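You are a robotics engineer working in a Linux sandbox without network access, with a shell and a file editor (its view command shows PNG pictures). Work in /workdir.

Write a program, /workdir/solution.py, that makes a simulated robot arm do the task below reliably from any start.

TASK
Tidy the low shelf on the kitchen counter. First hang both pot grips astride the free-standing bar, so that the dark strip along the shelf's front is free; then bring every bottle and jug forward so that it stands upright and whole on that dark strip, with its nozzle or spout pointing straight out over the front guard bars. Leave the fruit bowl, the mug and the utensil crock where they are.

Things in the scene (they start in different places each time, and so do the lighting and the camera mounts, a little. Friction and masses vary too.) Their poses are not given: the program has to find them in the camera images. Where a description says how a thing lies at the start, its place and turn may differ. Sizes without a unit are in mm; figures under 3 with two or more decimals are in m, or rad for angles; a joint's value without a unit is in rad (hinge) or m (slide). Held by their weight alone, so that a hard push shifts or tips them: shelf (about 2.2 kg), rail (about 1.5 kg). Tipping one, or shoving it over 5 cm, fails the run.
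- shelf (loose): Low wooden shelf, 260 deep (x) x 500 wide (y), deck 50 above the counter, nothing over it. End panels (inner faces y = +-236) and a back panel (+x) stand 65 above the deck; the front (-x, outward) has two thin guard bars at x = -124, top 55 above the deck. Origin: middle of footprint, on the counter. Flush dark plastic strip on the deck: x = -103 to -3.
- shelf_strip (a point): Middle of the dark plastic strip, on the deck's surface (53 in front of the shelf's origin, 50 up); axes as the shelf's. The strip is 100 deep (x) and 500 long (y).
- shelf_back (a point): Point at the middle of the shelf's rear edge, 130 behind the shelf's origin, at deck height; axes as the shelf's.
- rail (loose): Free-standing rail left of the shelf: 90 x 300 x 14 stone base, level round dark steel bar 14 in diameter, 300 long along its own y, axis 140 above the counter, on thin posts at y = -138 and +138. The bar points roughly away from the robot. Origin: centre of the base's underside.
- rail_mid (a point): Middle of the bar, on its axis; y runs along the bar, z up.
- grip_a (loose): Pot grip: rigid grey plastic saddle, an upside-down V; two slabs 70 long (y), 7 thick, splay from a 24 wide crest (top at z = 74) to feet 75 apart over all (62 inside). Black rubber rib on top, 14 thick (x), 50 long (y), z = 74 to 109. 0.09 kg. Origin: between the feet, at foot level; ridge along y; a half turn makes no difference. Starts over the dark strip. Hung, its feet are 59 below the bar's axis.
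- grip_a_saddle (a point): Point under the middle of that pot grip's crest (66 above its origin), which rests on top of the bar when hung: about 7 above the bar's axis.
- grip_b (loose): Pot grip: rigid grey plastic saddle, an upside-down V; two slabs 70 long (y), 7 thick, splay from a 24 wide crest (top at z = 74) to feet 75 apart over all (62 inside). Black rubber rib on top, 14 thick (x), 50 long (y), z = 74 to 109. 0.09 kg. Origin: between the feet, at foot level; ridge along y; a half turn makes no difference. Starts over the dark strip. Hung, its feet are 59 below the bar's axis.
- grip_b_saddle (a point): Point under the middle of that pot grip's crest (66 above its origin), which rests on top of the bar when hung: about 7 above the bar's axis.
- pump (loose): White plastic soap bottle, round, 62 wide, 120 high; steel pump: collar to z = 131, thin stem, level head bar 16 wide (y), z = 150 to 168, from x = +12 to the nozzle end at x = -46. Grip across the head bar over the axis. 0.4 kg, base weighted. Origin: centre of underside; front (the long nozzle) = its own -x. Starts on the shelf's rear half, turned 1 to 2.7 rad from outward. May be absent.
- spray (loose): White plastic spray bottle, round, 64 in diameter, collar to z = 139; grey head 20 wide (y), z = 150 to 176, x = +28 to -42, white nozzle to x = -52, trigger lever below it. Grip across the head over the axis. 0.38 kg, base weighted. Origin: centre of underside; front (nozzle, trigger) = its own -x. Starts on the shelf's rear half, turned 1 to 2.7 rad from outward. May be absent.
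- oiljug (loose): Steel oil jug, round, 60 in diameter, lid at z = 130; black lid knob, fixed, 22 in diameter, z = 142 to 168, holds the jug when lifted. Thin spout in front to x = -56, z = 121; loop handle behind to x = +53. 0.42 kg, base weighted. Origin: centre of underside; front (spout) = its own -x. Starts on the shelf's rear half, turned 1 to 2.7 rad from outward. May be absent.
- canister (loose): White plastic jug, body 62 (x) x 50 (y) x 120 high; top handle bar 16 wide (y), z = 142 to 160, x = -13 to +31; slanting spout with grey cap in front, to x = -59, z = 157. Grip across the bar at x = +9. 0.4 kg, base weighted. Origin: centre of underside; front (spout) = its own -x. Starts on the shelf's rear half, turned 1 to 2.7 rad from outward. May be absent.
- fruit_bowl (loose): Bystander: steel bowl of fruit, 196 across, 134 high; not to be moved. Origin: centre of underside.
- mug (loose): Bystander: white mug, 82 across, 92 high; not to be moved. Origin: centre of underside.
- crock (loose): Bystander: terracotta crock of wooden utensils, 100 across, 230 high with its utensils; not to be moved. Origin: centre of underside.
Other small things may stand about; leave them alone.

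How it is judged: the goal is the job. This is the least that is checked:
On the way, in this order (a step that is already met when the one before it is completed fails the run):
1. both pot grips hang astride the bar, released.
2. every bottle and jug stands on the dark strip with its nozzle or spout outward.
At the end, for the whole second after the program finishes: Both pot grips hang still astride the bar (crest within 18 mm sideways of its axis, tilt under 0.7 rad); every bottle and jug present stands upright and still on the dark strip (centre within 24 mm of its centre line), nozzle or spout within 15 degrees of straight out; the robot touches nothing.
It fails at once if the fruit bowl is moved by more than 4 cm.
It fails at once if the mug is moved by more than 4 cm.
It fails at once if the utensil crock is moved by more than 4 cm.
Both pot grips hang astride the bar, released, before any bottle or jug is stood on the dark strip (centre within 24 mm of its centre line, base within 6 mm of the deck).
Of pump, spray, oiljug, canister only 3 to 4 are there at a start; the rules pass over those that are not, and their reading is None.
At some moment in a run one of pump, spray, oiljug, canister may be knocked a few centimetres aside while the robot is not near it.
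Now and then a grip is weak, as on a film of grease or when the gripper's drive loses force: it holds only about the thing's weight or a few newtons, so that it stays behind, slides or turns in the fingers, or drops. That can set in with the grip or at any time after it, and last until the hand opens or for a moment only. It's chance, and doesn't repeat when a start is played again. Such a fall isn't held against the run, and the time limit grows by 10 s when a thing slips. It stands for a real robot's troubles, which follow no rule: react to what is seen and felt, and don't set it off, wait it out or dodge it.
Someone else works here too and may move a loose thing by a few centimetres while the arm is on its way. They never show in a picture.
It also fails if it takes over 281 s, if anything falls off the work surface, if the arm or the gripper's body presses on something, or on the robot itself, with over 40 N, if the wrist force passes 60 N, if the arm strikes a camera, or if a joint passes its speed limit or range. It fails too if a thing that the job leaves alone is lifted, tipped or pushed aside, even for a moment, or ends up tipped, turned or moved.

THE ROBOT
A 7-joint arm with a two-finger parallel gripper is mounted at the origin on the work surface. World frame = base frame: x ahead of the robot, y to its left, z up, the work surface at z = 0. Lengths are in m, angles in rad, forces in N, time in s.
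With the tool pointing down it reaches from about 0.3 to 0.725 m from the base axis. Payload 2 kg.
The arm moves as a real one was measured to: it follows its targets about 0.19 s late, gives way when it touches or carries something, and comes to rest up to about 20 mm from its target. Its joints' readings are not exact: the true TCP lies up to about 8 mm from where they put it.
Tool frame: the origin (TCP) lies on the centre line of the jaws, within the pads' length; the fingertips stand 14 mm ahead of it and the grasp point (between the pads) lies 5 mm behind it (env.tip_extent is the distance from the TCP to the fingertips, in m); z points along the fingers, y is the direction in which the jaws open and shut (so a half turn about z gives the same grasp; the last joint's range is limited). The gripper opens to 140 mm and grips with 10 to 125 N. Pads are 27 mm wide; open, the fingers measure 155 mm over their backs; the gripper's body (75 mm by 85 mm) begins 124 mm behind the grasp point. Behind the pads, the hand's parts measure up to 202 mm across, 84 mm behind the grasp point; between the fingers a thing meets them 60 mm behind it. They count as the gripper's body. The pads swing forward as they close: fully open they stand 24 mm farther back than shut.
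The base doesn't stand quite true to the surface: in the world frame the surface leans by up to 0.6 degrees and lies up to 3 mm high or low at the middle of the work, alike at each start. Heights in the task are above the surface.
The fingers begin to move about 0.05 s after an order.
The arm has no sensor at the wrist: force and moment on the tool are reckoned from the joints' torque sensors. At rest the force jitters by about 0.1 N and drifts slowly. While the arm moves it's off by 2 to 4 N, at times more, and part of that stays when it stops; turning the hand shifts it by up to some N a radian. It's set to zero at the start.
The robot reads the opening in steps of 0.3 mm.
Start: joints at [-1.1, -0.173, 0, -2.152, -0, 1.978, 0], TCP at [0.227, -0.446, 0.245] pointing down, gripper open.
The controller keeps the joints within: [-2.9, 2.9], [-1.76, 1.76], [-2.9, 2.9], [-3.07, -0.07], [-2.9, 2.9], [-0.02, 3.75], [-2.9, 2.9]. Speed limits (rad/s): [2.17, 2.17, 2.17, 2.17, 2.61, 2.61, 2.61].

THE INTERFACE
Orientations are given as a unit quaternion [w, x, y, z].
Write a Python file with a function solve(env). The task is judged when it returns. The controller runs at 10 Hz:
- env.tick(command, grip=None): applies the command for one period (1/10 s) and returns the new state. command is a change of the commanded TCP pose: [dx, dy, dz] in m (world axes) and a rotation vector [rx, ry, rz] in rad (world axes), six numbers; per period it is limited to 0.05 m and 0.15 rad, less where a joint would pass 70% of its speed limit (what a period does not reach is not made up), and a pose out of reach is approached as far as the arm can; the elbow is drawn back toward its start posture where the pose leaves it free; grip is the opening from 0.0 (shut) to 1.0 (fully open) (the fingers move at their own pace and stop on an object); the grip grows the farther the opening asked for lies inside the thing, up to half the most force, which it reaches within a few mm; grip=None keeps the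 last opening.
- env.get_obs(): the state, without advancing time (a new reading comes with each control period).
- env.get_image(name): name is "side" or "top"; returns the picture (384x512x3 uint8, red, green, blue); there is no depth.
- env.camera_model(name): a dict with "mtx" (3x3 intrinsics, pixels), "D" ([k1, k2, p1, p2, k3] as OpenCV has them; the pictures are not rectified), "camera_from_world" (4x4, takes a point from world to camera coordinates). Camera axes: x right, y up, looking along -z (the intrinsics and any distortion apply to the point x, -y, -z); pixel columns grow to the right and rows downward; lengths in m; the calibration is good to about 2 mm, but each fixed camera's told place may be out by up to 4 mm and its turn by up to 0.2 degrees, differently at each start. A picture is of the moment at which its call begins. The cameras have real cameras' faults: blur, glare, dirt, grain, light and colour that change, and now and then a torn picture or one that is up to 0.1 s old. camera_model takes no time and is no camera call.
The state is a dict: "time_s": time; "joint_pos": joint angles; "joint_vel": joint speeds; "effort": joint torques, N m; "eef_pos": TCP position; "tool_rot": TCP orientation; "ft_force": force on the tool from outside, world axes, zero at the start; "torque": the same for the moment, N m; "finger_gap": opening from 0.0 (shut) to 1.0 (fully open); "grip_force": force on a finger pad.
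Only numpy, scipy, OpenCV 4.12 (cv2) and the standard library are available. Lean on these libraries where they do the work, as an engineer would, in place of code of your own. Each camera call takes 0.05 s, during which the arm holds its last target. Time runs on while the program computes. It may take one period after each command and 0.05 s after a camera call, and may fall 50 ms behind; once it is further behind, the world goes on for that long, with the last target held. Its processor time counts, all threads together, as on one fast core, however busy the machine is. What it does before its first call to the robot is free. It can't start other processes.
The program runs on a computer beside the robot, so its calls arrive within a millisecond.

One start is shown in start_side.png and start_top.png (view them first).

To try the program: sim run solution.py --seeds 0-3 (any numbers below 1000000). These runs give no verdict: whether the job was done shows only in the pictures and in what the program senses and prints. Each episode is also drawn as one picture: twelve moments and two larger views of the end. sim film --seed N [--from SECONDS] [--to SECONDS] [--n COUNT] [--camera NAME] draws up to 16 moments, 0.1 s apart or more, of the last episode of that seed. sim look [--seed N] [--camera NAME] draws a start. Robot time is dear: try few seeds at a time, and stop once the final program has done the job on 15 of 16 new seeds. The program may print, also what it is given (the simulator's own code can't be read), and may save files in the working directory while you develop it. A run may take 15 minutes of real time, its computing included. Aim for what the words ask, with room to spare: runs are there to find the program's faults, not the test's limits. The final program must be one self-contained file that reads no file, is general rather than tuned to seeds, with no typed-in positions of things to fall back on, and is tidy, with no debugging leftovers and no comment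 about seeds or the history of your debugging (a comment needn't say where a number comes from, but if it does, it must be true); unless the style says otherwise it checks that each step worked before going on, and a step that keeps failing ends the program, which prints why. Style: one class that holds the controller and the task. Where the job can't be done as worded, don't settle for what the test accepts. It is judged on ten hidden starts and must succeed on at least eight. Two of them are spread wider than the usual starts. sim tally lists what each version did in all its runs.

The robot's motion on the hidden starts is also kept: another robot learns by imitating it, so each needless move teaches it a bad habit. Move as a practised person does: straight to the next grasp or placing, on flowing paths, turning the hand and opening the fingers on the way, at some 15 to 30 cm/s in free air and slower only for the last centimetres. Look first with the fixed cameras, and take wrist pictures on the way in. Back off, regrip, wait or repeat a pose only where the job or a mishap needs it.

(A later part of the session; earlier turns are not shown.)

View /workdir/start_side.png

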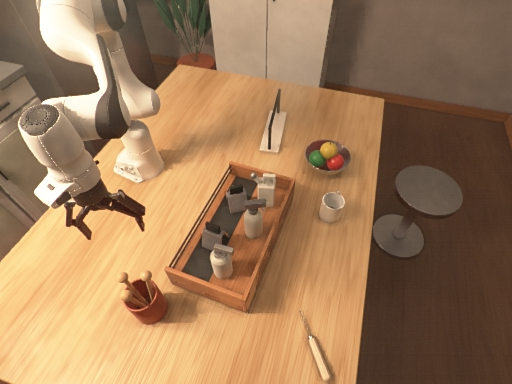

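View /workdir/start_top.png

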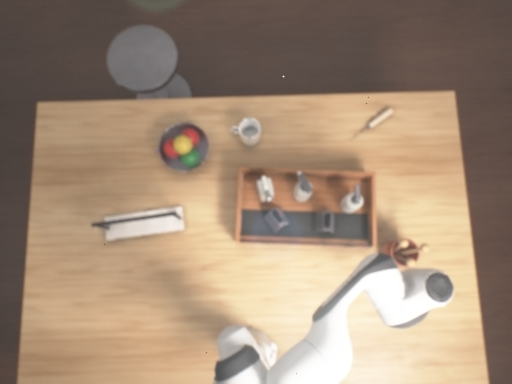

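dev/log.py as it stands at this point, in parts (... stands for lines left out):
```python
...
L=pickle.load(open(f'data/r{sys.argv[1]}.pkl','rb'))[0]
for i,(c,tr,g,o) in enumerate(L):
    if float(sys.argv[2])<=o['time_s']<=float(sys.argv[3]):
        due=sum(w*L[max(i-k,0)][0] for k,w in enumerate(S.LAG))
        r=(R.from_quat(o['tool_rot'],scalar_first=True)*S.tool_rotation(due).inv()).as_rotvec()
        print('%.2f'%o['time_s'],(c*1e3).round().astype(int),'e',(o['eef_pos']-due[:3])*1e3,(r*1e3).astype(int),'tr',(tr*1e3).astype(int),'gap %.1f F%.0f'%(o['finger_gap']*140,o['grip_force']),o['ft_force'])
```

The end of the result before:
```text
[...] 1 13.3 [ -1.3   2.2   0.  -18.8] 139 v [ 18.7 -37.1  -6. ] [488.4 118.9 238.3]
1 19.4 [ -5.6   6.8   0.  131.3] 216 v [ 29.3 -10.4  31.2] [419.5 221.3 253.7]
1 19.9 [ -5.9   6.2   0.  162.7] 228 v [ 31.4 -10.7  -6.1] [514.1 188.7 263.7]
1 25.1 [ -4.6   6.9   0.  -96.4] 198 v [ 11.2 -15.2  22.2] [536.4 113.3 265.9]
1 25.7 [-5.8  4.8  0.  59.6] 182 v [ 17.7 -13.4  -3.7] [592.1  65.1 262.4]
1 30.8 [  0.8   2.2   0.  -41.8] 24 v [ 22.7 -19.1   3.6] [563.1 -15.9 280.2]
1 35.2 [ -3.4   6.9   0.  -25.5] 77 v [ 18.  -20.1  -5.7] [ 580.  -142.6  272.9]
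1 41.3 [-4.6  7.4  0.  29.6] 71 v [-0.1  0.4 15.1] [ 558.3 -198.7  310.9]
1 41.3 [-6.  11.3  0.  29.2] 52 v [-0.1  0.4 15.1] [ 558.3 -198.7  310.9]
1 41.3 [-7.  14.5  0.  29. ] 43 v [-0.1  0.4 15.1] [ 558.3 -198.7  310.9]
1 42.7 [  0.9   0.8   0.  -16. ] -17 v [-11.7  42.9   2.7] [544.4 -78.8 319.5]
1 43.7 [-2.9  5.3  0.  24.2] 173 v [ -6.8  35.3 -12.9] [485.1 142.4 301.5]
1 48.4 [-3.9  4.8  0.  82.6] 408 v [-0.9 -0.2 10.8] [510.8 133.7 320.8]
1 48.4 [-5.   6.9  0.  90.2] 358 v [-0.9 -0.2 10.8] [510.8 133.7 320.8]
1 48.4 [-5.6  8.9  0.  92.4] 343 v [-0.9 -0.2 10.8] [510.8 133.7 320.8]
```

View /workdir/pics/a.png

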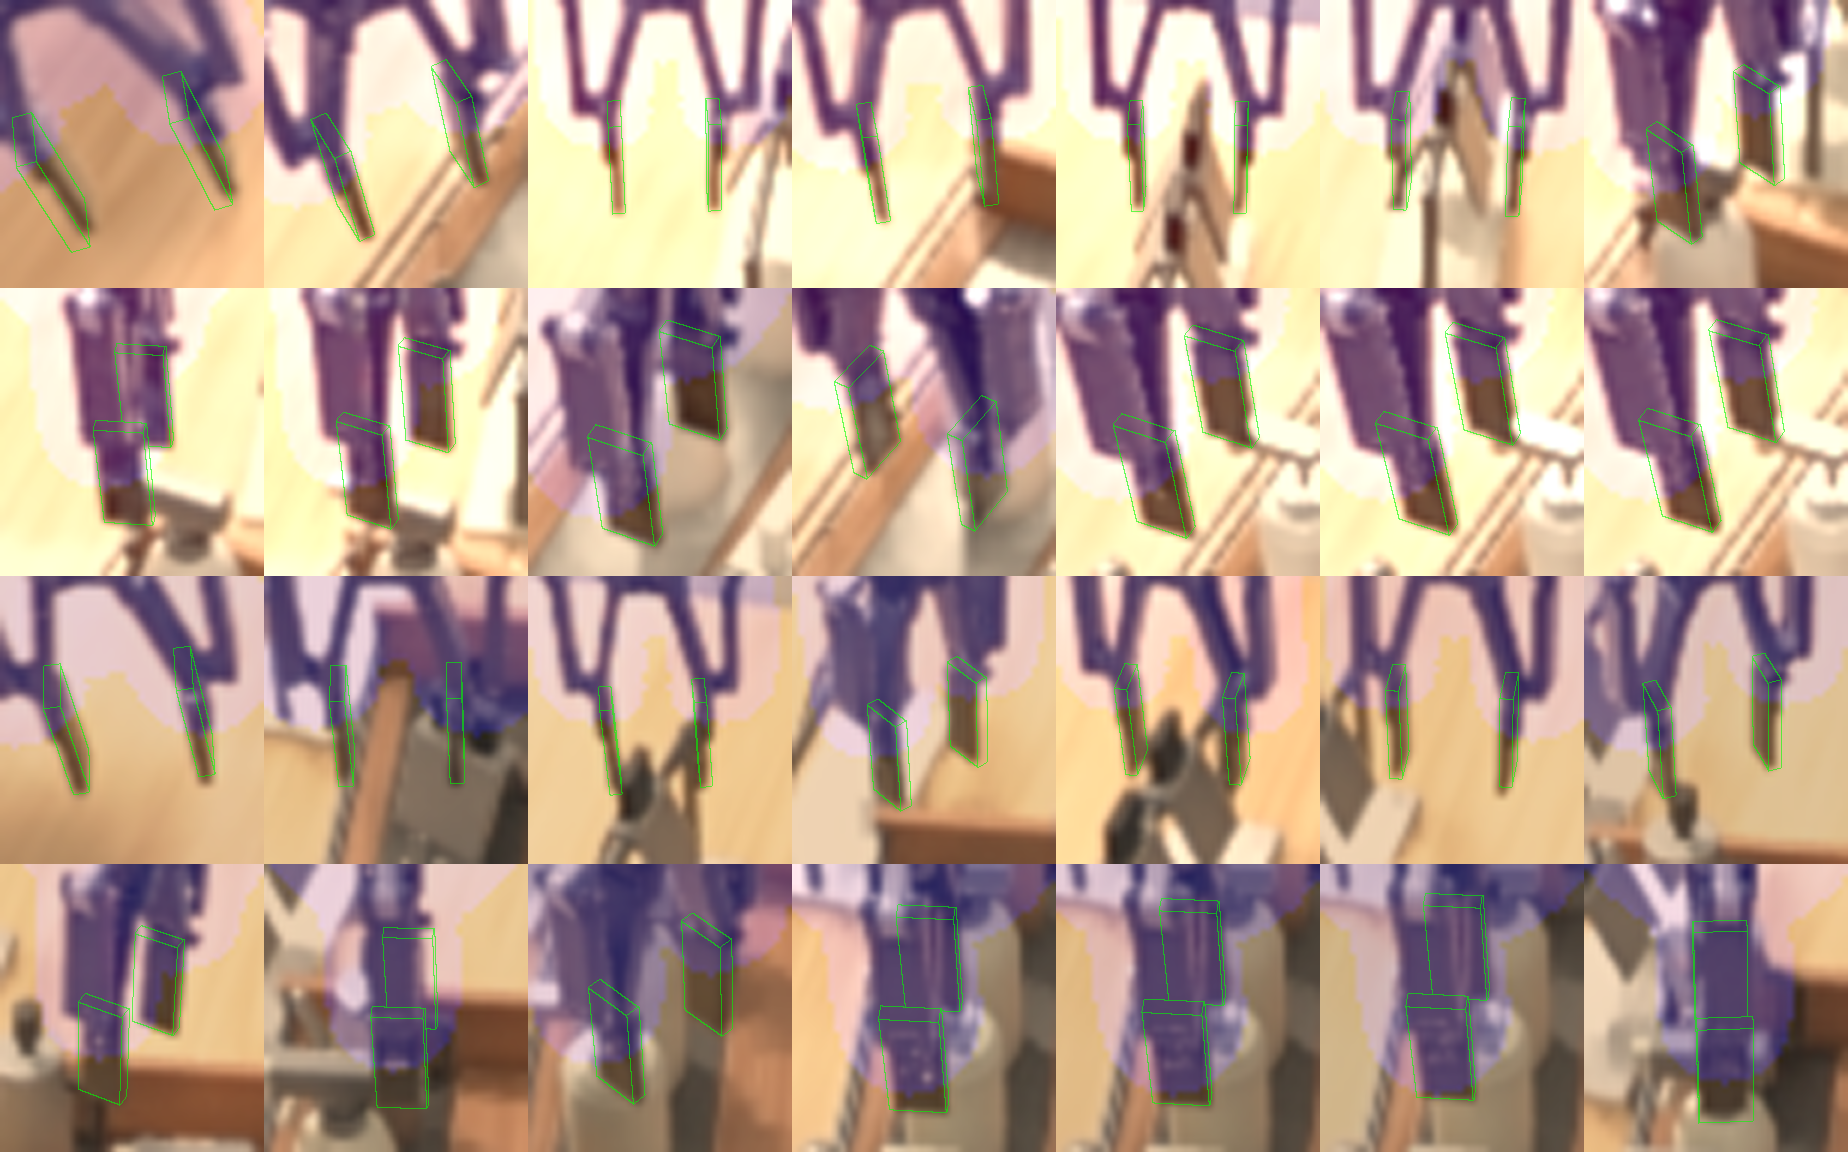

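```bash
cd /workdir; python3 - <<'E'
s=open('solution.py').read()
def rep(a,b):
    global s
    assert s.count(a)==1,(s.count(a),a)
    s=s.replace(a,b)
def span(a,b,new):
    global s
    i=s.index(a); j=s.index(b,i) if b else len(s)
    s=s[:i]+new+s[j:]
span('STROKE = 0.140','FINE = 3','''STROKE = 0.140  # widest opening of the jaws
TOOL_LENGTH = 0.337  # from the last joint's frame to the TCP
LINKS = ((0, 0.333, 0), (0, 0, -1), (0, 0.316, 1), (0.0825, 0, 1), (-0.0825, 0.384, -1), (0, 0, 1), (0.088, 0, 1))
JOINT_STIFFNESS = np.diag([160, 40, 125, 32, 110, 45, 9])
TOOL_STIFFNESS = np.diag([300, 300, 300, 16, 16, 16])
JOINT_FRICTION = np.array([0.85, 0.5, 0.75, 0.7, 1.8, 1.1, 0.4])
RESPONSE = (0, 0.02, 0.29, 0.74, 0.94, 1)  # share of a step that the arm has made after 0, 1, 2 ... periods
PERIOD = 0.1
WRIST_LIMIT = 2.80  # usable range of the last joint
ARM_SPAN = 0.695  # usable distance from shoulder to wrist
SPEED = 0.028  # free travel per period
TURN_SPEED = 0.13
THINKING = 0.045  # no further check of a picture is begun after this much computing in a period
ATTEMPTS = 6

''')
span('# The shelf\'s walls','def row(','''# The shelf's walls: outward direction and distance from its middle (m).
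WALLS = {"back": ((1, 0), 0.124), "guard": ((-1, 0), 0.124), "left": ((0, 1), 0.243), "right": ((0, -1), 0.243)}

# Where the TCP goes on each thing (m), the tool's turn against it, the width between the pads (m), its weight (N).
HOLDS = {
    "grip": Record(point=(0, 0, 0.099), yaw=np.pi / 2, width=0.014, weight=0.9),
    "grip on end": Record(point=toppled("grip on end", (0, 0.004, 0.1)), yaw=np.pi / 2, width=0.014, weight=0.9),
    "grip on side": Record(point=toppled("grip on side", (-0.009, 0, 0.06)), yaw=0.0, width=0.070, weight=0.9),
    "pump": Record(point=(-0.002, 0, 0.157), yaw=0.0, width=0.016, weight=3.9),
    "spray": Record(point=(0, 0, 0.164), yaw=0.0, width=0.020, weight=3.7),
    "oiljug": Record(point=(0, 0, 0.156), yaw=0.0, width=0.022, weight=4.1),
    "canister": Record(point=(0.009, 0, 0.150), yaw=0.0, width=0.016, weight=3.9),
}


''')
rep('SHAPES = {\n','''# How a pot grip lies after a fall: its turn from upright, and where its origin then is (m).
FALLEN = {"grip on end": (Rotation.from_euler("x", np.pi / 2), (0, 0.045, 0.035)),
          "grip on side": (Rotation.from_euler("y", 1.844), (-0.045, 0, 0.036))}


def toppled(kind, points):
    rotation, origin = FALLEN[kind]
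    return rotation.apply(points) + origin


def pot_grip(kind):
    parts = [extrude("grey", [(s * 37.5, 0), (s * 31, 0), (s * 6, 70), (s * 12, 74)], -35, 35) for s in (-1, 1)]
    parts += [box("grey", -12, 12, -35, 35, 66, 74), box("black", -7, 7, -25, 25, 74, 109)]
    if kind in FALLEN:
        for part in parts:
            part.corners = toppled(kind, part.corners)
    return shape(*parts)


SHAPES = {
''')
span('    "grip": shape(*[extrude','    "pump": shape','    **{kind: pot_grip(kind) for kind in ("grip", *FALLEN)},\n')
rep('''    "pump": [(0, 0, 31''','''    "grip on end": row((0, -57), (0, -36), 3, 7, 10, 60) + [(0, -16, 16, 0, 70), (0, 22, 36, 0, 70)],
    "grip on side": row((-30, -18), (-30, 18), 2, 20, 0, 72) + row((8, -18), (8, 18), 2, 17, 0, 45) + [(42, 0, 24, 0, 22)],
    "pump": [(0, 0, 31''')
span('def hand_bulk','def moved_bulk','''def hand_bulk(opening, tilt):
    """Cylinders that cover the pads, their links, the gripper's body and the wrist, about the TCP."""
    half, c, s = opening / MM / 2, math.cos(tilt), math.sin(tilt)
    finger = [(x, half + 4, 5, z0, z0 + 31) for x in (-9, 9) for z0 in (-14, 17)]
    finger += [(0, half + 16, 18, 48, 80), (0, max(half + 16, 40), 19, 80, 115), (0, 45, 22, 115, 170)]
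    pieces = [(x, side * y, *size) for x, y, *size in finger for side in (-1, 1)] + [(0, 0, 45, 125, 200), (0, 0, 60, 200, 280)]
    return MM * np.array([(c * x + s * (z0 + z1) / 2, y, radius, c * z0 - s * x - abs(s) * radius, c * z1 - s * x)
                          for x, y, radius, z0, z1 in pieces])


''')
rep('def without(things','''def joint_frames(angles):
    """Place and axes of each joint. LINKS holds each one's offset, length and twist in quarter turns."""
    place, axes, frames = np.zeros(3), np.eye(3), []
    for (offset, length, twist), angle in zip(LINKS, angles):
        place = place + offset * axes[:, 0]
        axes = axes @ np.array([[1, 0, 0], [0, 1 - abs(twist), -twist], [0, twist, 1 - abs(twist)]]) @ turn(angle)
        place = place + length * axes[:, 2]
        frames.append((place, axes))
    return map(np.array, zip(*frames))


def jacobian(state):
    places, axes = joint_frames(state["joint_pos"])
    return np.vstack([np.cross(axes[:, :, 2], state["eef_pos"] - places).T, axes[:, :, 2].T])


def rotation_of(state):
    return Rotation.from_quat(state["tool_rot"], scalar_first=True)


def without(things''')
span('def arm_outline','def hide_arm','''def arm_outline(state, with_pads=True):
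    """Capsules (end, end, radius) that cover the arm and the hand."""
    (shoulder, _, upper, elbow, wrist, _, hub), axes = joint_frames(state["joint_pos"])
    forearm, bulge = axes[4, :, 2], wrist + 0.075 * axes[4, :, 1]
    tool = rotation_of(state).as_matrix()

    def hand(across, back):
        return state["eef_pos"] + tool @ (0, across, -back)

    capsules = [(shoulder, upper, 0.09), (upper, elbow, 0.11), (wrist - 0.384 * forearm, wrist, 0.06),
                (bulge - 0.2 * forearm, bulge, 0.05), (wrist, hub, 0.06),
                (hand(0, 0.39), hand(0, 0.17), 0.05), (hand(0, 0.27), hand(0, 0.26), 0.08)]
    half = state["finger_gap"] * STROKE / 2
    for side in (-1, 1):
        capsules.append((hand(side * (half + 0.015), 0.07), hand(side * 0.045, 0.16), 0.022))
        if with_pads:
            capsules.append((hand(side * (half + 0.004), -0.004), hand(side * (half + 0.004), 0.06), 0.012))
    return capsules


def pads_shape(state):
    """The two pads about the TCP, in world axes; they swing back on 100 mm links as they open."""
    half = state["finger_gap"] * STROKE / MM / 2
    tip = 14 - 100 + math.sqrt(100 ** 2 - (half - 5) ** 2)
    pads = [box("black", -13.5, 13.5, side * half, side * (half + 7.5), tip - 65, tip) for side in (-1, 1)]
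    for pad in pads:
        pad.corners = rotation_of(state).apply(pad.corners)
    return shape(*pads)


''')
rep('''        else:
            order.append((-math.dist(thing.pose[:2], camera.eye[:2]), thing, thing.kind))
    return [(thing, SHAPES[name]) for''','''        else:
            order.append((-math.dist(thing.pose[:2], camera.eye[:2]), thing, thing.kind))
    return [(thing, SHAPES[name] if name in SHAPES else thing.shape) for''')
rep('''def fit(views, kind, pose, others, rounds):''','''def fit(views, kind, pose, others, rounds, turning=True):''')
rep('else 0.06])[[0, 1, 3]]','else 0.06])[[0, 1, 3] if turning else [0, 1]]')
rep('''    return search(views, kind, "wood", frame''','''    return search(views, kind, "wood", frame''')
rep('''kind, "strip", frame, xs''','''kind, "strip" if frame[2] == DECK else "wood", frame, xs''')
rep("np.arange(-0.24, 0.25, 0.04), 1)","np.arange(-0.2, 0.21, 0.05), 1)")
span('def share_in_sight','# -------','''def sight(view, thing, others):
    """How much of a thing a view shows: pixels in all, the share the arm leaves free, and whether that is all."""
    window = make_window(view, thing, others, 0)
    canvas = sketch(window, thing.pose).ravel()
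    own = np.zeros(256, bool)
    own[[ink for _, fixed, inks in window.redrawn if fixed is None for ink in inks]] = True
    free = window.clear[window.pixel[own[canvas]]]
    share = free.sum() / max(len(free), 1)
    return Record(pixels=free.sum() / FINE ** 2, share=share, whole=share > 0.96)


def find_lost(views, first_views, thing, shelf, rail, others):
    """Searches for a bottle all over the deck, or for a pot grip however it may have fallen."""
    deck = shelf.pose + (0, 0, DECK, 0)
    counter = np.r_[thing.pose[:2], 0, 0]
    kinds = (thing.kind,) if thing.kind in BOTTLES else ("grip", *FALLEN)
    guesses = [(kind, pose) for kind in kinds for pose in guess_item(views, kind, deck, (-0.13, 0.13), (-0.25, 0.25), 14)]
    if thing.kind not in BOTTLES:
        bar = rail.pose + (0, 0, HUNG_Z, 0)
        guesses += [("grip", pose) for pose in search(views, "grip", "wood", bar, (-0.01, 0.01), (-0.12, 0.12), np.zeros(1), 4)]
        guesses += [(kind, pose) for kind in kinds for pose in guess_item(views, kind, counter, (-0.19, 0.19), (-0.19, 0.19), 14)
                    if (np.abs(to_local(shelf.pose, pose[:3])[:2]) > (0.15, 0.27)).any()]
    fits = sorted((fit(views, kind, pose, others, 2) for kind, pose in guesses), key=lambda t: -t.gain)
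    fits = [fit(views, t.kind, t.pose, others, 6) for t in fits[:15]]
    for candidate in fits:
        if candidate.pose[2] == 0:  # what stood on the counter from the start is something else
            candidate.gain -= max(fit(first_views, candidate.kind, candidate.pose, [shelf, rail], 0).gain, 0)
    best = best_of(fits)
    return fit_any_turn(views, best.kind, best.pose, others) if best.gain > EVIDENCE else None


''')
span('def wrist_angle','def easiest','''def hub_of(tool):
    """Where the last joint is at one or more tool poses."""
    yaw, tilt = tool[..., 3], tool[..., 4]
    return tool[..., :3] + TOOL_LENGTH * np.stack([np.sin(tilt) * np.cos(yaw), np.sin(tilt) * np.sin(yaw), np.cos(tilt)], -1)


def wrist_angle(tool):
    """About where the last joint stands at one or more tool poses."""
    hub = hub_of(tool)
    return np.arctan2(hub[..., 1], hub[..., 0]) - tool[..., 3]


def strain(path):
    """Penalty for tool poses beyond the arm's reach or the last joint's range."""
    hub = hub_of(path)
    span = np.hypot(np.hypot(hub[:, 0], hub[:, 1]) - LINKS[-1][0], hub[:, 2] - LINKS[0][1])
    beyond = max(span.max() - ARM_SPAN, 0.25 - span.min(), 0) / MM
    return 0.3 * beyond ** 2 + 2000 * max((np.abs(wrist_angle(path)) + 0.4 * np.abs(path[:, 4])).max() - WRIST_LIMIT, 0)


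''')
span('def loaded_hand',None,'''def loaded_hand(kind, hold):
    load = moved_bulk(BULK[kind], held_pose(np.zeros(4), hold))[0]
    return np.vstack([hand_bulk(hold.width, hold.tilt), load])


def altered(record, **changes):
    return Record(**{**vars(record), **changes})


def bottle_holds(bottle, goal, tool_yaw):
    """(awkwardness, hold, hold at the goal, final yaw) for ways to turn a bottle within the last joint's range."""
    usual = HOLDS[bottle.kind]
    short = wrap(goal[3] - bottle.pose[3])
    for twist in (short, short - math.copysign(2 * np.pi, short)):
        angles = wrist_angle(np.array([[*bottle.pose, 0], [*goal[:3], bottle.pose[3] + twist, 0]]))
        low, high = angles.max() - WRIST_LIMIT + 0.02, angles.min() + WRIST_LIMIT - 0.02
        if low > high:
            continue
        if bottle.kind == "oiljug":  # its round knob can be gripped from any side
            squares = np.unique(np.clip(tool_yaw - bottle.pose[3] + np.array([0, -0.8, 0.8]), low, high))
        else:
            squares = np.pi * np.arange(math.ceil((low - 0.3) / np.pi), (high + 0.3) / np.pi)
        for square in squares:
            hold = altered(usual, yaw=np.clip(square, low, high), tilt=0.0, opening=usual.width + 0.04)
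            yield 150 * abs(hold.yaw - square), hold, hold, bottle.pose[3] + twist


def grip_holds(grip, goal):
    """The same for a pot grip. A fallen one is righted on the way, by tilting the hand about its jaw axis."""
    usual = HOLDS[grip.kind]
    neutral = wrist_angle(np.r_[grip.pose, 0])
    for yaw in neutral + wrap(usual.yaw - neutral + np.array([0, np.pi])):
        ways = []
        if grip.kind in FALLEN:
            fall, origin = FALLEN[grip.kind]
            righting = -fall.as_rotvec() @ turn(yaw)[:, 1]
            for share, play in itertools.product((0.5, 0.35), (0.04, 0.026)):
                hold = altered(usual, yaw=yaw, tilt=-share * righting, opening=usual.width + play)
                upright = altered(hold, point=fall.inv().apply(hold.point - origin), tilt=hold.tilt + righting)
                ways.append((100 * (0.5 - share) + 600 * (0.04 - play), hold, upright))
        else:
            for tilt, slide, play in itertools.product((0, -0.25, 0.25, -0.45, 0.45), (0, -0.01, 0.01), (0.04, 0.026)):
                hold = altered(usual, point=np.add(usual.point, (0, slide, 0.006 * abs(tilt))), yaw=yaw, tilt=tilt,
                               opening=usual.width + play)
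                ways.append((40 * abs(tilt) + 600 * abs(slide) + 600 * (0.04 - play), hold, hold))
        neutral_end = wrist_angle(np.r_[goal[:3], yaw, 0])
        for way, end in itertools.product(ways, neutral_end + wrap(goal[3] - neutral_end + np.array([0, np.pi]))):
            yield *way, end


def goal_of(job):
    """The pose at which a job's thing is to be let go, from where the shelf or the rail now stands."""
    return np.r_[to_world(job.base.pose, job.place), job.yaw + wrap(job.base.pose[3] - job.yaw, np.pi)]


def carry_path(job, start, obstacles):
    """The tool's path from `start` until the held thing is at its goal."""
    kind, end = job.thing.kind, tool_pose(goal_of(job) - (0, 0, 0.002, 0), job.final_hold)
    body = loaded_hand(kind, job.hold)
    if kind in BOTTLES:
        over_the_top = [(effort + 200, path) for effort, path in arches(start, end, [end[2] + 0.2])]
        return easiest([*glides(start, end), *over_the_top], body, obstacles)[1]
    if kind in FALLEN:  # it is righted above everything on the shelf
        return max(arches(start, end, [0.335]), key=lambda option: option[0])[1]

    def lifting(aside):
        path = blend(start, (0, vertical(0.17)), (0, stroke((*aside, 0, 0, 0), 0.012)))
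        return crowding(path, body, obstacles) + 400 * math.hypot(*aside)

    sidestep = min([(0, 0)] + [(0.02 * math.cos(a), 0.02 * math.sin(a)) for a in np.arange(8) * np.pi / 4], key=lifting)
    return easiest(arches(start, end, job.hold.point[2] + np.array([0.175, 0.215, 0.253]), sidestep), body, obstacles)[1]


# ---------------------------------------------------------------- controller and task

class ShelfTidier:
    """Drives the arm, keeps track of the scene and works through the task."""

    def __init__(self, env):
        self.env = env
        self.state = self.earlier = env.get_obs()
        self.target = self.measured(0.0)
        self.history = np.tile(np.r_[self.state["time_s"], self.target], (len(RESPONSE) + 1, 1))
        self.sent = (self.target[:3], tool_rotation(self.target))
        self.integral, self.trim, self.joint_drift, self.load = np.zeros(6), np.zeros(6), np.zeros(7), 0.0
        self.hand_sightings, self.hand_offset = [np.zeros(3)], np.zeros(3)
        self.cameras, self.first_views, self.things, self.grips, self.bottles = [], [], [], [], []
        self.shelf = self.rail = self.held = None
        self.chores = iter(())

    # Arm and hand

    def measured(self, yaw_near):
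        yaw, tilt, _ = rotation_of(self.state).as_euler("ZYX")
        return np.r_[self.state["eef_pos"], yaw_near + wrap(yaw - yaw_near), tilt]

    def gap(self):
        return self.state["finger_gap"] * STROKE

    def push(self):
        return self.state["ft_force"][2]

    def update_trim(self, target):
        """The trim on the command makes up for joint friction and load, and for the error that remains."""
        ages = (self.state["time_s"] - self.history[1:, 0]) / PERIOD
        due = self.history[0, 1:] + np.interp(ages, range(len(RESPONSE)), RESPONSE) @ np.diff(self.history[:, 1:], axis=0)
        error = np.r_[due[:3] - self.state["eef_pos"], (tool_rotation(due) * rotation_of(self.state).inv()).as_rotvec()]
        limit = np.repeat([0.04, 0.25], 3)
        self.integral = np.clip(self.integral + np.repeat([0.1, 0.06], 3) * error, -limit, limit)
        arm = jacobian(self.state)
        motion = np.r_[target[:3] - self.target[:3], (tool_rotation(target) * tool_rotation(self.target).inv()).as_rotvec()]
        self.joint_drift = np.clip(self.joint_drift + np.clip(np.linalg.pinv(arm) @ motion / 0.004, -0.8, 0.8), -1, 1)
        torque = JOINT_FRICTION * self.joint_drift + arm[2] * (2.0 + self.load)
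        give = arm @ np.linalg.solve(arm.T @ TOOL_STIFFNESS @ arm + JOINT_STIFFNESS, torque)
        self.trim = give + self.integral + 0.45 * error

    def step(self, target=None, opening=None):
        """One period toward a tool pose. Positions are as the cameras see them, not as the joints tell them."""
        target = self.target if target is None else target
        self.load += 0.5 * ((HOLDS[self.held.kind].weight if self.held else 0.0) - self.load)
        self.update_trim(target)
        self.hand_offset += np.clip(np.median(self.hand_sightings[-7:], 0) - self.hand_offset, -2 * MM, 2 * MM)
        place, rotation = self.sent
        shift = target[:3] + self.trim[:3] - self.hand_offset - place
        twist = (Rotation.from_rotvec(self.trim[3:]) * tool_rotation(target) * rotation.inv()).as_rotvec()
        shift *= 0.045 / max(np.linalg.norm(shift), 0.045)
        twist *= 0.145 / max(np.linalg.norm(twist), 0.145)
        self.sent = (place + shift, Rotation.from_rotvec(twist) * rotation)
        self.target, self.earlier = target, self.state
        state = self.env.tick(np.r_[shift, twist], None if opening is None else opening / STROKE)
        self.state = {**state, "eef_pos": state["eef_pos"] + self.hand_offset}
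        self.history = np.vstack([self.history[1:], np.r_[state["time_s"] - PERIOD, target]])

    def follow(self, path):
        for pose in path:
            self.step(pose)
        self.settle(0.01)

    def settle(self, tolerance):
        for _ in range(6):
            if math.dist(self.state["eef_pos"], self.target[:3]) < tolerance:
                break
            self.step()

    def stop_sinking(self):
        """Drops the part of a descent that the arm has not made yet."""
        self.target = np.r_[self.target[:2], self.state["eef_pos"][2], self.target[3:]]
        self.history[:, 3] = self.target[2]

    def close(self, hold):
        """Shuts the jaws; true if they hold something of the right width firmly."""
        for count in range(8):
            self.step(opening=0.0)
            if self.state["grip_force"] > 40 or count > 1 and self.earlier["finger_gap"] * STROKE - self.gap() < 0.001:
                if self.gap() < hold.width + 0.004:
                    break
        return -0.007 < self.gap() - hold.width < 0.004 and self.state["grip_force"] > 12

    def release(self, hold):
        self.held = None
        for _ in range(8):
            self.step(opening=hold.opening)
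            if self.gap() > hold.opening - 0.012:
                break

    def stand_back(self, swing):
        """Draws the hand back toward the base, out of both cameras' way."""
        azimuth = np.clip(math.atan2(self.target[1], self.target[0]) + swing, -0.6, 1.2)
        yaw = np.clip(self.target[3], azimuth - WRIST_LIMIT + 0.1, azimuth + WRIST_LIMIT - 0.1)
        height = max(self.target[2], 0.3)
        goal = np.array([0.31 * math.cos(azimuth), 0.31 * math.sin(azimuth), height, yaw, 0])
        _, path = easiest(arches(self.target, goal, [height]), hand_bulk(self.gap(), self.target[4]), bulk_of(self.things))
        self.follow(path)

    # Seeing

    def look_over_scene(self):
        for _ in range(3):
            self.cameras = [make_camera(name, self.env.camera_model(name)) for name in BLUR]
            self.first_views = [make_view(c, [self.env.get_image(c.name) for _ in range(5)]) for c in self.cameras]
            self.things = survey(self.first_views)
            if self.things:
                break
        else:
            raise RuntimeError("cannot make out two pot grips and at least three bottles on the shelf")
        for thing in self.things:
            thing.attempts, thing.confirmed, thing.missing = 0, True, False
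            thing.gain_per_pixel = {v.camera.name: max(thing.gains[v.camera.name], EVIDENCE)
                                    / max(sight(v, thing, without(self.things, thing)).pixels, 200) for v in self.first_views}
        self.shelf, self.rail = self.things[:2]
        self.grips = [t for t in self.things if t.kind == "grip"]
        self.bottles = [t for t in self.things if t.kind in BOTTLES]

    def take_view(self, camera, frames=1):
        view = make_view(camera, [self.env.get_image(camera.name) for _ in range(frames)])
        hide_arm(view, arm_outline(self.state) + arm_outline(self.earlier))
        match_colours(view)
        return view

    def spot_hand(self, view):
        """Notes how far the open pads are seen from where the joints put them."""
        view = altered(view, clear=np.ones_like(view.clear))
        hide_arm(view, arm_outline(self.state, with_pads=False))
        pads = Record(kind="pads", shape=pads_shape(self.state), pose=np.r_[self.state["eef_pos"], 0])
        window = make_window(view, pads, self.things)
        pose, (cost,) = refine([window], pads.pose, 1.5 * MM * np.eye(4)[:2], 8)
        offset = pose[:3] - pads.pose[:3] + self.hand_offset
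        if compare(window, None).cost - cost > EVIDENCE and np.linalg.norm(offset) < 0.018:
            # One view says nothing along its line of sight: take the likeliest offset that looks the same.
            ray, trust = pose[:3] - view.camera.eye, np.array([1, 1, 3])
            self.hand_sightings.append(offset - ray * (ray @ (trust * offset)) / (ray @ (trust * ray)))

    def watch(self, things):
        """Has pictures taken and things checked in them during the coming periods."""
        def chores():
            side, top = self.cameras
            views = [self.take_view(top)]
            yield True
            views.append(self.take_view(side))
            if not self.held:
                self.spot_hand(views[-1])
            for thing in things:
                self.check(thing, views)
                yield False
        self.chores = chores()

    def think(self):
        """Spends what is left of the period on the pictures."""
        began = time.process_time()
        for wants_new_period in self.chores:
            if wants_new_period or time.process_time() - began > THINKING:
                break

    def check(self, thing, views):
        """Brings a thing's pose up to date, searching around if it is no longer where it was."""
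        others = [t for t in self.things if t is not thing and t is not self.held and not t.missing]
        sights = {v.camera.name: sight(v, thing, others) for v in views}
        sights = {name: shown for name, shown in sights.items() if shown.share > 0.55}
        views = [v for v in views if v.camera.name in sights]
        expected = sum(thing.gain_per_pixel[name] * shown.pixels for name, shown in sights.items())
        if expected < 1.5 * EVIDENCE:
            return
        whole = any(shown.whole for shown in sights.values())
        turning = whole or thing.kind not in BOTTLES
        seen = fit(views, thing.kind, thing.pose, others, 0 if thing.kind in FURNITURE else 4, turning)
        if seen.gain < (0.7 if thing.kind in FURNITURE else 0.55) * expected:
            found = locate(views, thing.kind, thing.pose, 0.08, others)
            if found.gain > max(seen.gain + 0.12 * expected, 0.3 * expected):
                views = [self.take_view(v.camera) for v in views]  # one picture may be torn
                seen = best_of([fit(views, thing.kind, seen.pose, others, 2, turning),
                                fit_any_turn(views, thing.kind, found.pose, others)])
        if seen.gain < max(EVIDENCE, 0.2 * expected):
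            thing.missing = whole and not thing.confirmed and thing.kind not in FURNITURE
            thing.confirmed = False
            return
        twist = wrap(seen.pose[3] - thing.pose[3], np.pi if thing.kind == "grip" else 2 * np.pi)
        if math.dist(seen.pose[:2], thing.pose[:2]) > (0.005 if whole else 0.01) or abs(twist) > 0.2:
            thing.pose, thing.confirmed = seen.pose, False
        elif turning and not thing.confirmed:
            thing.pose = seen.pose
            thing.confirmed = thing.attempts == 0 or self.in_place(thing)

    def inspect(self, things):
        """Checks things with the arm at rest."""
        views = [self.take_view(camera, 3) for camera in self.cameras]
        for thing in things:
            if not thing.missing:
                self.check(thing, views)
        return views

    def review(self):
        """Looks the whole scene over with the arm out of the way, and finds what has gone missing."""
        fallen = [g for g in self.grips if g.missing]
        self.stand_back(math.copysign(0.6, -fallen[0].pose[1]) if fallen else 0.0)
        for thing in self.things:
            thing.confirmed = thing.kind in FURNITURE
        views = self.inspect(self.things)
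        for thing in [t for t in self.things if t.missing]:
            others = [t for t in self.things if not t.missing]
            found = find_lost(views, self.first_views, thing, self.shelf, self.rail, others)
            if not found:
                raise RuntimeError(f"the {thing.kind} is nowhere to be seen in a pose that it can be picked up from")
            thing.kind, thing.pose, thing.missing = found.kind, found.pose, False

    def in_place(self, thing):
        if thing.kind in BOTTLES:
            return (abs(to_local(self.shelf.pose, thing.pose[:3])[0] - STRIP_X) < 0.014
                    and abs(wrap(thing.pose[3] - self.shelf.pose[3])) < 0.17)
        x, y, z = to_local(self.rail.pose, thing.pose[:3])
        return abs(z - HUNG_Z) < 0.01 and abs(x) < 0.025 and abs(y) < 0.13

    def undone(self):
        return [g for g in self.grips if not self.in_place(g)] or [b for b in self.bottles if not self.in_place(b)]

    # Planning

    def place_on_bar(self, grip):
        """Where to let a pot grip go, in the rail's frame. The first leaves the nearer place to the second."""
        taken = [to_local(self.rail.pose, g.pose[:3])[1] for g in without(self.grips, grip) if self.in_place(g)]
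        along = np.clip(taken[0] - math.copysign(0.1, taken[0]), -0.082, 0.082) if taken else 0.035
        return 0, along, HUNG_Z + (0.034 if grip.kind == "grip on side" else 0.006)  # pads on its ends must clear the bar

    def places_on_strip(self, bottle):
        """(effort, place) for places on the strip that leave room for the other bottles."""
        def along(thing):
            return to_local(self.shelf.pose, thing.pose[:3])[1]

        def vacancies(taken):
            edges = np.sort([-STRIP_END - PITCH, *taken, STRIP_END + PITCH])
            return np.maximum(np.floor(np.diff(edges) / PITCH + 1e-6) - 1, 0).sum()

        lined_up = sorted(self.bottles, key=along)
        spacing = 0.1 * np.arange(len(lined_up))
        even = np.clip(isotonic_regression([along(b) for b in lined_up] - spacing).x, -STRIP_END, STRIP_END - spacing[-1])
        ideal = next(y for b, y in zip(lined_up, even + spacing) if b is bottle)
        taken = [along(b) for b in without(self.bottles, bottle) if self.in_place(b)]
        waiting = len(self.bottles) - len(taken) - 1
        places = []
        for y in np.unique(np.clip(ideal + 0.02 * np.arange(-17, 18), -STRIP_END, STRIP_END)):
            squeeze = max([PITCH - abs(y - other) for other in taken] + [0])
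            effort = 200 * abs(y - ideal) + 4000 * squeeze + 300 * (vacancies(taken + [y]) < waiting)
            places.append((effort, (STRIP_X, y, DECK)))
        return sorted(places)[:7]

    def possible_jobs(self):
        """(effort, job) for each thing that could be moved next, each way to hold it and each place to put it."""
        for thing in self.undone():
            base = self.shelf if thing.kind in BOTTLES else self.rail
            for detour, place in self.places_on_strip(thing) if base is self.shelf else [(0, self.place_on_bar(thing))]:
                goal = np.r_[to_world(base.pose, place), base.pose[3]]
                ways = bottle_holds(thing, goal, self.target[3]) if base is self.shelf else grip_holds(thing, goal)
                for awkwardness, hold, final_hold, yaw in ways:
                    swivel = abs(thing.pose[3] + hold.yaw - self.target[3])
                    travel = max(math.dist(thing.pose[:2], self.target[:2]) / SPEED, swivel / TURN_SPEED)
                    yield (detour + awkwardness + travel + 2 * swivel + 5 * abs(yaw - thing.pose[3]),
                           Record(thing=thing, hold=hold, final_hold=final_hold, base=base, place=place, yaw=yaw))

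    def choose_job(self):
        """The job with the least effort, counting tight spots and overreach against it."""
        obstacles = {id(t): bulk_of(without(self.things, t)) for t in self.undone()}
        best, least = None, np.inf
        for effort, job in sorted(self.possible_jobs(), key=lambda option: option[0]):
            if effort + 3 >= least:
                break
            around = obstacles[id(job.thing)]
            start, end = tool_pose(job.thing.pose, job.hold), tool_pose(goal_of(job), job.final_hold)
            hand = hand_bulk(job.hold.opening, job.hold.tilt)
            cost = effort + crowding(start + np.outer((0, 0.02, 0.04, 0.06), (0, 0, 1, 0, 0)), hand, around)
            if cost < least:
                cost += crowding(end[None], hand_bulk(job.hold.opening, job.final_hold.tilt), around)
            if cost < least and job.base is self.rail:
                cost += strain(np.array([start, end, end + (0, 0, 0.09, 0, 0)]))
            elif cost < least:
                carrying, path = easiest(glides(start, end), loaded_hand(job.thing.kind, job.hold), around)
                cost += carrying - len(path)
            if cost < least:
                best, least = job, cost
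        return best

    # Moving things

    def approach(self, job):
        """Brings the open hand around a thing, checking the scene on the way; false if the plan no longer holds."""
        thing, hold = job.thing, job.hold
        planned, goal = thing.pose, tool_pose(thing.pose, hold)
        floor = max(self.target[2], goal[2] + 0.04)
        x, y, _ = to_local(self.shelf.pose, self.target[:3])
        if y < -0.22 or y < 0 and x < -0.13:  # the way may lead over the utensil crock
            floor = max(floor, 0.285)
        heights = {max(floor, h) for h in (0.245, 0.268, 0.29)}
        _, path = easiest(arches(self.target, goal, heights), hand_bulk(hold.opening, hold.tilt), bulk_of(self.things))
        items = sorted(without(self.grips + self.bottles, thing), key=lambda t: t.confirmed)
        last_look = max(len(path) - (13 if job.base is self.rail else 10), 0)
        pushes = []
        self.chores = iter(())
        for index, pose in enumerate(np.vstack([path, [goal] * 6])):
            self.step(pose, hold.opening)
            if index == last_look or index == max(last_look - 7, 6) < last_look - 2:
                self.watch([thing, *items])
            elif index == last_look + 4 and len(self.hand_sightings) < 4:
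                self.spot_hand(self.take_view(self.cameras[0]))
            self.think()
            moved = math.dist(thing.pose[:2], planned[:2]) > 0.005 or abs(wrap(thing.pose[3] - planned[3])) > 0.2
            if moved or any(t.missing for t in self.things) or not any(t is thing for t in self.undone()):
                return False
            pushes.append(self.push())
            if index > last_look and pushes[-1] > np.median(pushes[-8:]) + 8:
                print(f"bumped into something on the way down to the {thing.kind}")
                self.stop_sinking()
                self.back_off(job)
                return False
            if index >= len(path) - 1 and math.dist(self.state["eef_pos"], goal[:3]) < 0.004:
                break
        return True

    def back_off(self, job):
        """After a mishap: lets go, lifts the hand clear and looks where the thing is."""
        self.release(job.hold)
        self.follow(blend(self.target, (0, vertical(max(0.3 - self.target[2], 0)))))
        job.thing.confirmed = False
        self.inspect(self.things)
        if job.thing.kind in FALLEN or job.thing.attempts > 2:
            job.thing.missing = True

    def carry(self, job):
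        """Takes the held thing to its goal and lowers it until it is borne; false if it is lost on the way."""
        thing = self.held = job.thing
        others = without(self.things, thing)
        watched = [job.base] + (without(self.bottles, thing) if job.base is self.shelf else [])
        planned, goal = [t.pose for t in watched], goal_of(job)
        path = carry_path(job, self.target, bulk_of(others))
        pushes = []
        self.chores = iter(())
        for index, pose in enumerate(np.vstack([path, [path[-1]] * 5])):
            self.step(pose)
            thing.pose = held_pose(self.measured(pose[3]), job.final_hold)
            if self.gap() < job.hold.width - 0.008:
                return False
            if index == max(len(path) - 14, 1):
                self.watch(watched)
            self.think()
            if index < len(path) - 4 and any(math.dist(t.pose[:2], p[:2]) > 0.012 for t, p in zip(watched, planned)):
                return self.carry(job)
            pushes.append(self.push())
            above, relief = thing.pose[2] - goal[2], pushes[-1] - np.median(pushes[-10:])
            if index > len(path) - 5 and (above < 0.0005 or relief > (3 if above < 0.004 else 6)):
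                self.stop_sinking()
                break
        return True

    def do(self, job):
        thing = job.thing
        thing.attempts += 1
        if thing.attempts > ATTEMPTS:
            raise RuntimeError(f"the {thing.kind} is still not in place after {ATTEMPTS} attempts")
        if not self.approach(job):
            return
        stood = thing.pose
        if not self.close(job.hold):
            print(f"no firm hold on the {thing.kind}")
            self.back_off(job)
        elif self.carry(job):
            self.release(job.hold)
            thing.kind, thing.pose[2] = ("grip", HUNG_Z) if job.base is self.rail else (thing.kind, DECK)
            thing.confirmed = False
        else:
            print(f"the {thing.kind} slipped out of the fingers")
            if thing.pose[2] - stood[2] > 0.06:
                self.release(job.hold)
                thing.missing = True
            else:
                thing.pose[2] = stood[2]
                self.back_off(job)

    def run(self):
        self.look_over_scene()
        while self.undone():
            self.do(self.choose_job())
            if not self.undone() or any(t.missing for t in self.things):
                self.review()


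def solve(env):
    try:
        ShelfTidier(env).run()
    except RuntimeError as reason:
        print(f"stopped: {reason}")
    else:
        print("done: the pot grips hang on the bar and the bottles stand on the strip")
''')
span('def arches','def glides','''def arches(start, goal, heights, sidestep=(0, 0)):
    """Paths that rise, cross over and sink in one flow, more or less rounded, each with its effort."""
    aside = np.array([*sidestep, 0, 0, 0])
    swerve, cross = stroke(aside, 0.012), stroke((goal - start - aside) * (1, 1, 0, 1, 1), SPEED, 5)
    for height in heights:
        last = min(0.012, height - goal[2])
        rise, sink, land = vertical(height - start[2]), vertical(goal[2] + last - height), vertical(-last, 0.005)
        for wait, lead in itertools.product({1, len(rise) // 2, max(len(rise) - 4, 1), len(rise) - 1}, (5, 3, 1)):
            down = max(wait + len(cross) - min(lead, len(sink) - 1), len(rise) - 1)
            path = blend(start, (0, rise), (0, swerve), (wait, cross), (down, sink), (down + max(len(sink) - 3, 0), land))
            yield len(path) + 30 * height, path


''')
rep("rise, sink = vertical(0.016, 0.008), vertical(goal[2] - start[2] - 0.016, 0.005)","rise, sink = vertical(goal[2] + 0.018 - start[2], 0.008), vertical(-0.018, 0.005)")
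open('solution.py','w').write(s)

s=open('dev/run.py').read()
span("            sh=[S.share","            S.fit=f;","""            si=[S.sight(v,t,[x for x in s.things if x is not t and x is not s.held]) for v in views] if False else None
            os_=S.sight; sh=[]; rate=dict(t.gain_per_pixel)
            def sg(v,*a): r=os_(v,*a); sh.append((v.camera.name,r)); return r
            S.sight=sg
""")
rep("S.fit=of\n","S.fit=of; S.sight=os_; ex=sum(rate[n]*r.pixels for n,r in sh if r.share>.55); sh=' '.join('%s%.2f'%(n[0],r.share) for n,r in sh)\n")
rep("np.array(sh),g","sh,g,'MISSING' if t.missing else ''")
rep("abs(s.gap()-h.width)>.0015","abs(s.gap()-h.width+.0025)>.0015"); rep("np.abs(e).max()>3","np.abs(e).max()>4")
rep("box[0].trim.copy(),g,o))","box[0].trim.copy(),g,{**o,'eef_pos':o['eef_pos']+box[0].hand_offset}))")
rep("if g and (t.pose is not p or not t.confirmed or len(g)>2)","if g and (not t.confirmed or len(g)>2)")
rep("print('stalls'","print('hand',s.hand_offset*1e3,len(s.hand_sightings),np.std(s.hand_sightings[1:],0)*1e3,'stalls'")
open('dev/run.py','w').write(s)
s=open('dev/log.py').read()
rep("enumerate(S.LAG)","enumerate(np.diff(S.RESPONSE))")
open('dev/log.py','w').write(s)
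E
time bash dev/go.sh 2-5
```

```text
seed 2: ran (43.15 s, 5.65 s of it while the program computed)
  peaks (forces smoothed over 0.04 s; joint_speed as a share of its limit): {'wrist_N': 5.51, 'joint_speed': 0.58}; upsets: ['rail was moved 19 mm at 11.7 s']
  printed:
    0.0 JOB grip [-41. -37.  50.] 159deg -> [ 0. 35. 87.] tilt 0.00 slide 0 open 54
    12.4 JOB grip [-33. 112.  50.] 152deg -> [  0.  -66.8  87. ] tilt 0.00 slide 0 open 54
    16.3   check rail [ 397.9  263.4    0.  -271.6] True -> False d [-6.  16.4  0.  15.2] exp 872 t0.24 s0.79 [180, 113, 471, 310, 521]  75ms
    16.8   check rail [ 397.9  263.4    0.  -271.6] False -> True d [0. 0. 0. 0.] exp 1048 t0.12 s0.97 [678, 220, 799]  44ms
    18.3 JOB oiljug [ 49. 185.  50.] -17deg -> [-53. 170.  50.] tilt 0.00 slide 0 open 62
    22.8 JOB spray [47. 47. 50.] -11deg -> [-53.   53.7  50. ] tilt 0.00 slide 0 open 60
    23.7   check oiljug [-57. 171.  50.] 0deg False -> False d [0. 0. 0. 0.] exp 174 t0.00 s0.86 [132]  8ms
    25.8   check oiljug [-57. 171.  50.] 0deg False -> False d [0. 0. 0. 0.] exp 136 t0.00 s0.62 [96]  8ms
    27.2 JOB canister [  31. -139.   50.] 102deg -> [ -53.  -143.2   50. ] tilt 0.00 slide 0 open 56
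    28.2   check spray [-57.  56.  50.] 0deg False -> False d [0. 0. 0. 0.] exp 392 t0.00 s0.56 [348]  8ms
    28.2   check oiljug [-57. 171.  50.] 0deg False -> False d [0. 0. 0. 0.] exp 129 t0.00 s0.67 [128]  12ms
    29.0   check oiljug [-57. 171.  50.] 0deg False -> False d [0. 0. 0. 0.] exp 80 t0.93 s0.00 [133]  8ms
    31.4   check shelf [ 566.9  -81.9    0.  -116.6] True -> True d [0. 0. 0. 0.] exp 4872 t0.40 s0.86 [2719, 956, 2951]  269ms
    33.2 JOB pump [ 61. -47.  50.] -130deg -> [-53.  -44.5  50. ] tilt 0.00 slide 0 open 56
    34.4   check canister [ -62. -140.   50.] 3deg False -> False d [-5.3  3.   0.  41.4] exp 742 t0.00 s1.00 [615]  8ms
    38.0   check shelf [ 566.9  -81.9    0.  -116.6] True -> True d [0. 0. 0. 0.] exp 5271 t0.40 s0.94 [2593, 966, 2799]  331ms
    41.3   check rail [ 397.9  263.4    0.  -271.6] True -> True d [0. 0. 0. 0.] exp 1418 s1.00 t1.00 [816, 402, 875]  104ms
    done: the pot grips hang on the bar and the bottles stand on the strip
    END canister [ -62. -140.   50.] 2deg | spray [-57.  58.  50.] -1deg | pump [-61. -44.  50.] 2deg | grip [-1. 17. 81.] -178deg | oiljug [-60. 173.  50.] 1deg | grip [ -2. -69.  81.] -176deg
    hand [3.1 3.5 0.8] 13 [1.  1.1 0.5] stalls [(31.4, 0.4), (38.0, 0.46)]
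seed 3: ran (51.28 s, 5.72 s of it while the program computed)
  peaks (forces smoothed over 0.04 s; joint_speed as a share of its limit): {'wrist_N': 6.85, 'joint_speed': 0.49}; upsets: ['rail was moved 25 mm at 11.5 s', 'canister knocked at 34.5 s']
  printed:
    0.0 JOB grip [ -34. -160.   50.] 158deg -> [ 0. 35. 87.] tilt 0.00 slide 0 open 54
    13.1 JOB grip [-51.  90.  50.] 137deg -> [  0.  -67.4  87. ] tilt 0.00 slide 0 open 54
    13.9   check grip [-11.  36.  81.] 177deg False -> False d [ -6.5   5.2   0.  -56.4] exp 219 t0.06 s0.99 [263]  8ms
    17.4   check rail [ 359.5  327.4    0.  -212.3] True -> False d [-6.3 19.6  0.   5.1] exp 1344 t0.21 s0.87 [116, 105, 564, 232, 588]  74ms
    19.5 JOB oiljug [  2. -45.  50.] -35deg -> [-53.  -51.8  50. ] tilt 0.00 slide 0 open 62
    21.4   check grip [-4.  5. 81.] 180deg False -> False d [ -6.  -12.9   0.   62.3] exp 122 t1.00 s0.00 [259]  8ms
    24.4 JOB spray [68. 41. 50.] -15deg -> [-53.   45.9  50. ] tilt 0.00 slide 0 open 60
    25.3   check grip [ -6. -65.  81.] -176deg True -> False d [-5.   0.7  0.  41.6] exp 81 t1.00 s0.00 [113]  8ms
    28.8 JOB canister [ 42. 154.  50.] 17deg -> [-53.  153.9  50. ] tilt 0.00 slide 0 open 56
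    31.3   check shelf [557.1 -39.2   0.   21.6] True -> True d [0. 0. 0. 0.] exp 9039 t0.62 s0.99 [5998, 2467, 6005]  214ms
    32.9 JOB pump [  73. -172.   50.] 110deg -> [ -53. -170.   50.] tilt 0.00 slide 0 open 56
    33.9   check canister [-56. 151.  50.] 0deg False -> False d [0. 0. 0. 0.] exp 157 t0.00 s0.63 [269]  12ms
    37.1   check shelf [557.1 -39.2   0.   21.6] True -> True d [0. 0. 0. 0.] exp 6101 t0.41 s0.74 [2579, 917, 2577]  235ms
    37.5   check canister [-78. 216.  50.] 180deg False -> False d [ -23.2   65.     0.  3136.4] exp 156 t1.00 s0.00 [-57, -58, 150, 146, -56, -52, 151, 154, 47]  85ms
    37.9   check shelf [557.1 -39.2   0.   21.6] True -> True d [0. 0. 0. 0.] exp 7341 t0.45 s0.88 [2717, 1014, 2446]  227ms
    38.3   check canister [-78. 216.  50.] 180deg False -> False d [ 0.3 -0.   0.  -2.4] exp 175 t1.00 s0.00 [158]  3ms
    39.7 JOB canister [-78. 216.  50.] 180deg -> [-53. 170.  50.] tilt 0.00 slide 0 open 56
    41.5   check pump [ -63. -164.   50.] 1deg False -> False d [-5.7  3.8  0.   9.8] exp 347 t1.00 s1.00 [853]  12ms
    42.3   check canister [-78. 216.  50.] 180deg False -> False d [0. 0. 0. 0.] exp 254 t0.00 s0.84 [236]  4ms
    46.1   check shelf [557.1 -39.2   0.   21.6] True -> True d [0. 0. 0. 0.] exp 9231 t0.69 s1.00 [5406, 2451, 5459]  240ms
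    49.2   check shelf [557.1 -39.2   0.   21.6] True -> True d [0. 0. 0. 0.] exp 9248 s1.00 t0.96 [5964, 2887, 5978]  288ms
    49.2   check rail [ 359.5  327.4    0.  -212.3] True -> True d [0. 0. 0. 0.] exp 1531 s1.00 t0.57 [938, 408, 944]  96ms
    49.2   check canister [-63. 174.  50.] -0deg False -> False d [-7.8  3.7  0.  -0.9] exp 446 s1.00 t1.00 [351]  16ms
    done: the pot grips hang on the bar and the bottles stand on the strip
    END grip [-3.  6. 81.] 178deg | spray [-56.  46.  50.] -0deg | oiljug [-59. -50.  50.] 0deg | pump [ -63. -164.   50.] 1deg | canister [-63. 174.  50.] -0deg ? | grip [ -3. -65.  81.] -177deg
    hand [-0.9  1.3  0.6] 15 [1.9 1.7 0.4] stalls [(31.3, 0.34), (37.1, 0.36), (37.9, 0.36), (46.1, 0.37)]
seed 4: ran (38.13 s, 3.38 s of it while the program computed)
  peaks (forces smoothed over 0.04 s; joint_speed as a share of its limit): {'wrist_N': 8.56, 'joint_speed': 0.53}
  printed:
    0.0 JOB grip [ -38. -105.   50.] 49deg -> [ 0. 35. 87.] tilt 0.00 slide 0 open 54
    11.4 JOB grip [-24. 112.  50.] 16deg -> [  0.  -68.3  87. ] tilt 0.00 slide 0 open 54
    17.8 JOB oiljug [74. 59. 50.] 117deg -> [-53.   59.3  50. ] tilt 0.00 slide 0 open 62
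    19.3   check grip [ 0. 24. 81.] -1deg True -> False d [  1.3 -11.4   0.  -63.3] exp 89 t0.97 s0.02 [169]  4ms
    23.5 JOB spray [ 65. -60.  50.] -115deg -> [-53.  -59.8  50. ] tilt 0.00 slide 0 open 60
    24.3   check oiljug [-57.  61.  50.] 0deg False -> False d [0. 0. 0. 0.] exp 130 t0.00 s0.80 [139]  8ms
    24.8   check oiljug [-57.  61.  50.] 0deg False -> False d [0. 0. 0. 0.] exp 95 t0.00 s0.59 [86]  4ms
    27.4   check shelf [ 515.8 -163.7    0.  -115.9] True -> True d [0. 0. 0. 0.] exp 4088 t0.33 s0.89 [2682, 967, 2666]  193ms
    28.8 JOB pump [ 61. 181.  50.] -174deg -> [-53. 170.  50.] tilt 0.00 slide 0 open 56
    29.7   check oiljug [-57.  61.  50.] 0deg False -> False d [0. 0. 0. 0.] exp 93 t0.00 s0.59 [39, 40, -66, -32, -39]  76ms
    30.1   check oiljug [-63.  62.  50.] -2deg False -> False d [ -5.3   2.4   0.  -36.7] exp 157 t0.00 s1.00 [172]  8ms
    36.4   check pump [-64. 171.  50.] -8deg False -> False d [  -6.4    2.5    0.  -134. ] exp 429 s1.00 t0.63 [361]  16ms
    done: the pot grips hang on the bar and the bottles stand on the strip
    END pump [-64. 171.  50.] -8deg ? | grip [ -1. -69.  81.] 2deg | grip [-2. 27. 81.] 3deg | spray [-48. -56.  50.] -1deg | oiljug [-63.  62.  50.] -1deg
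    hand [-5.5  1.3  1.1] 10 [1.7 1.4 0.3] stalls [(27.4, 0.31)]
seed 5: ran (37.97 s, 3.72 s of it while the program computed)
  peaks (forces smoothed over 0.04 s; joint_speed as a share of its limit): {'wrist_N': 5.86, 'joint_speed': 0.49}
  printed:
    0.0 JOB grip [ -36. -110.   50.] 38deg -> [ 0. 35. 87.] tilt 0.00 slide 0 open 54
    11.6 JOB grip [ -4. 158.  50.] 167deg -> [  0. -68.  87.] tilt 0.00 slide 0 open 54
    13.8   check grip [ 3. 26. 81.] -0deg False -> False d [-1.3 -6.5  0.  -1.9] exp 96 t1.00 s0.44 [240]  4ms
    17.2   check rail [408.  428.6   0.  123. ] True -> False d [0. 0. 0. 0.] exp 341 t0.47 s0.90 [66, -43, -43]  29ms
    18.9 JOB pump [-20.  57.  50.] -26deg -> [-53.   56.7  50. ] tilt 0.00 slide 0 open 56
    24.4 JOB spray [  59. -163.   50.] -46deg -> [ -53.  -162.9   50. ] tilt 0.00 slide 0 open 60
    25.2   check pump [-54.  60.  50.] 0deg False -> False d [0. 0. 0. 0.] exp 253 t0.00 s0.75 [123, 125, 143, 142, 129]  63ms
    28.9 JOB oiljug [ 70. -51.  50.] 134deg -> [-53.  -51.2  50. ] tilt 0.00 slide 0 open 62
    32.6   check shelf [ 466.7 -257.9    0.    10. ] True -> True d [0. 0. 0. 0.] exp 4817 t0.31 s0.87 [3176, 785, 3218]  179ms
    36.0   check shelf [ 466.7 -257.9    0.    10. ] True -> True d [0. 0. 0. 0.] exp 6901 s1.00 t0.93 [4744, 1924, 4727]  308ms
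    done: the pot grips hang on the bar and the bottles stand on the strip
    END spray [ -51. -157.   50.] 0deg | oiljug [-57. -47.  50.] -3deg | pump [-53.  59.  50.] 2deg | grip [ 2. 26. 81.] 2deg | grip [  2. -65.  81.] 178deg
    hand [-3.3  5.2  2. ] 10 [1.  1.1 0.6] stalls [(32.6, 0.29)]
seed 2 drawn, picture: /workdir/pics/film_83_2.png
seed 3 drawn, picture: /workdir/pics/film_83_3.png
seed 4 drawn, picture: /workdir/pics/film_83_4.png
seed 5 drawn, picture: /workdir/pics/film_83_5.png
4 run

real	1m12.421s
user	0m0.029s
sys	0m0.028s
```

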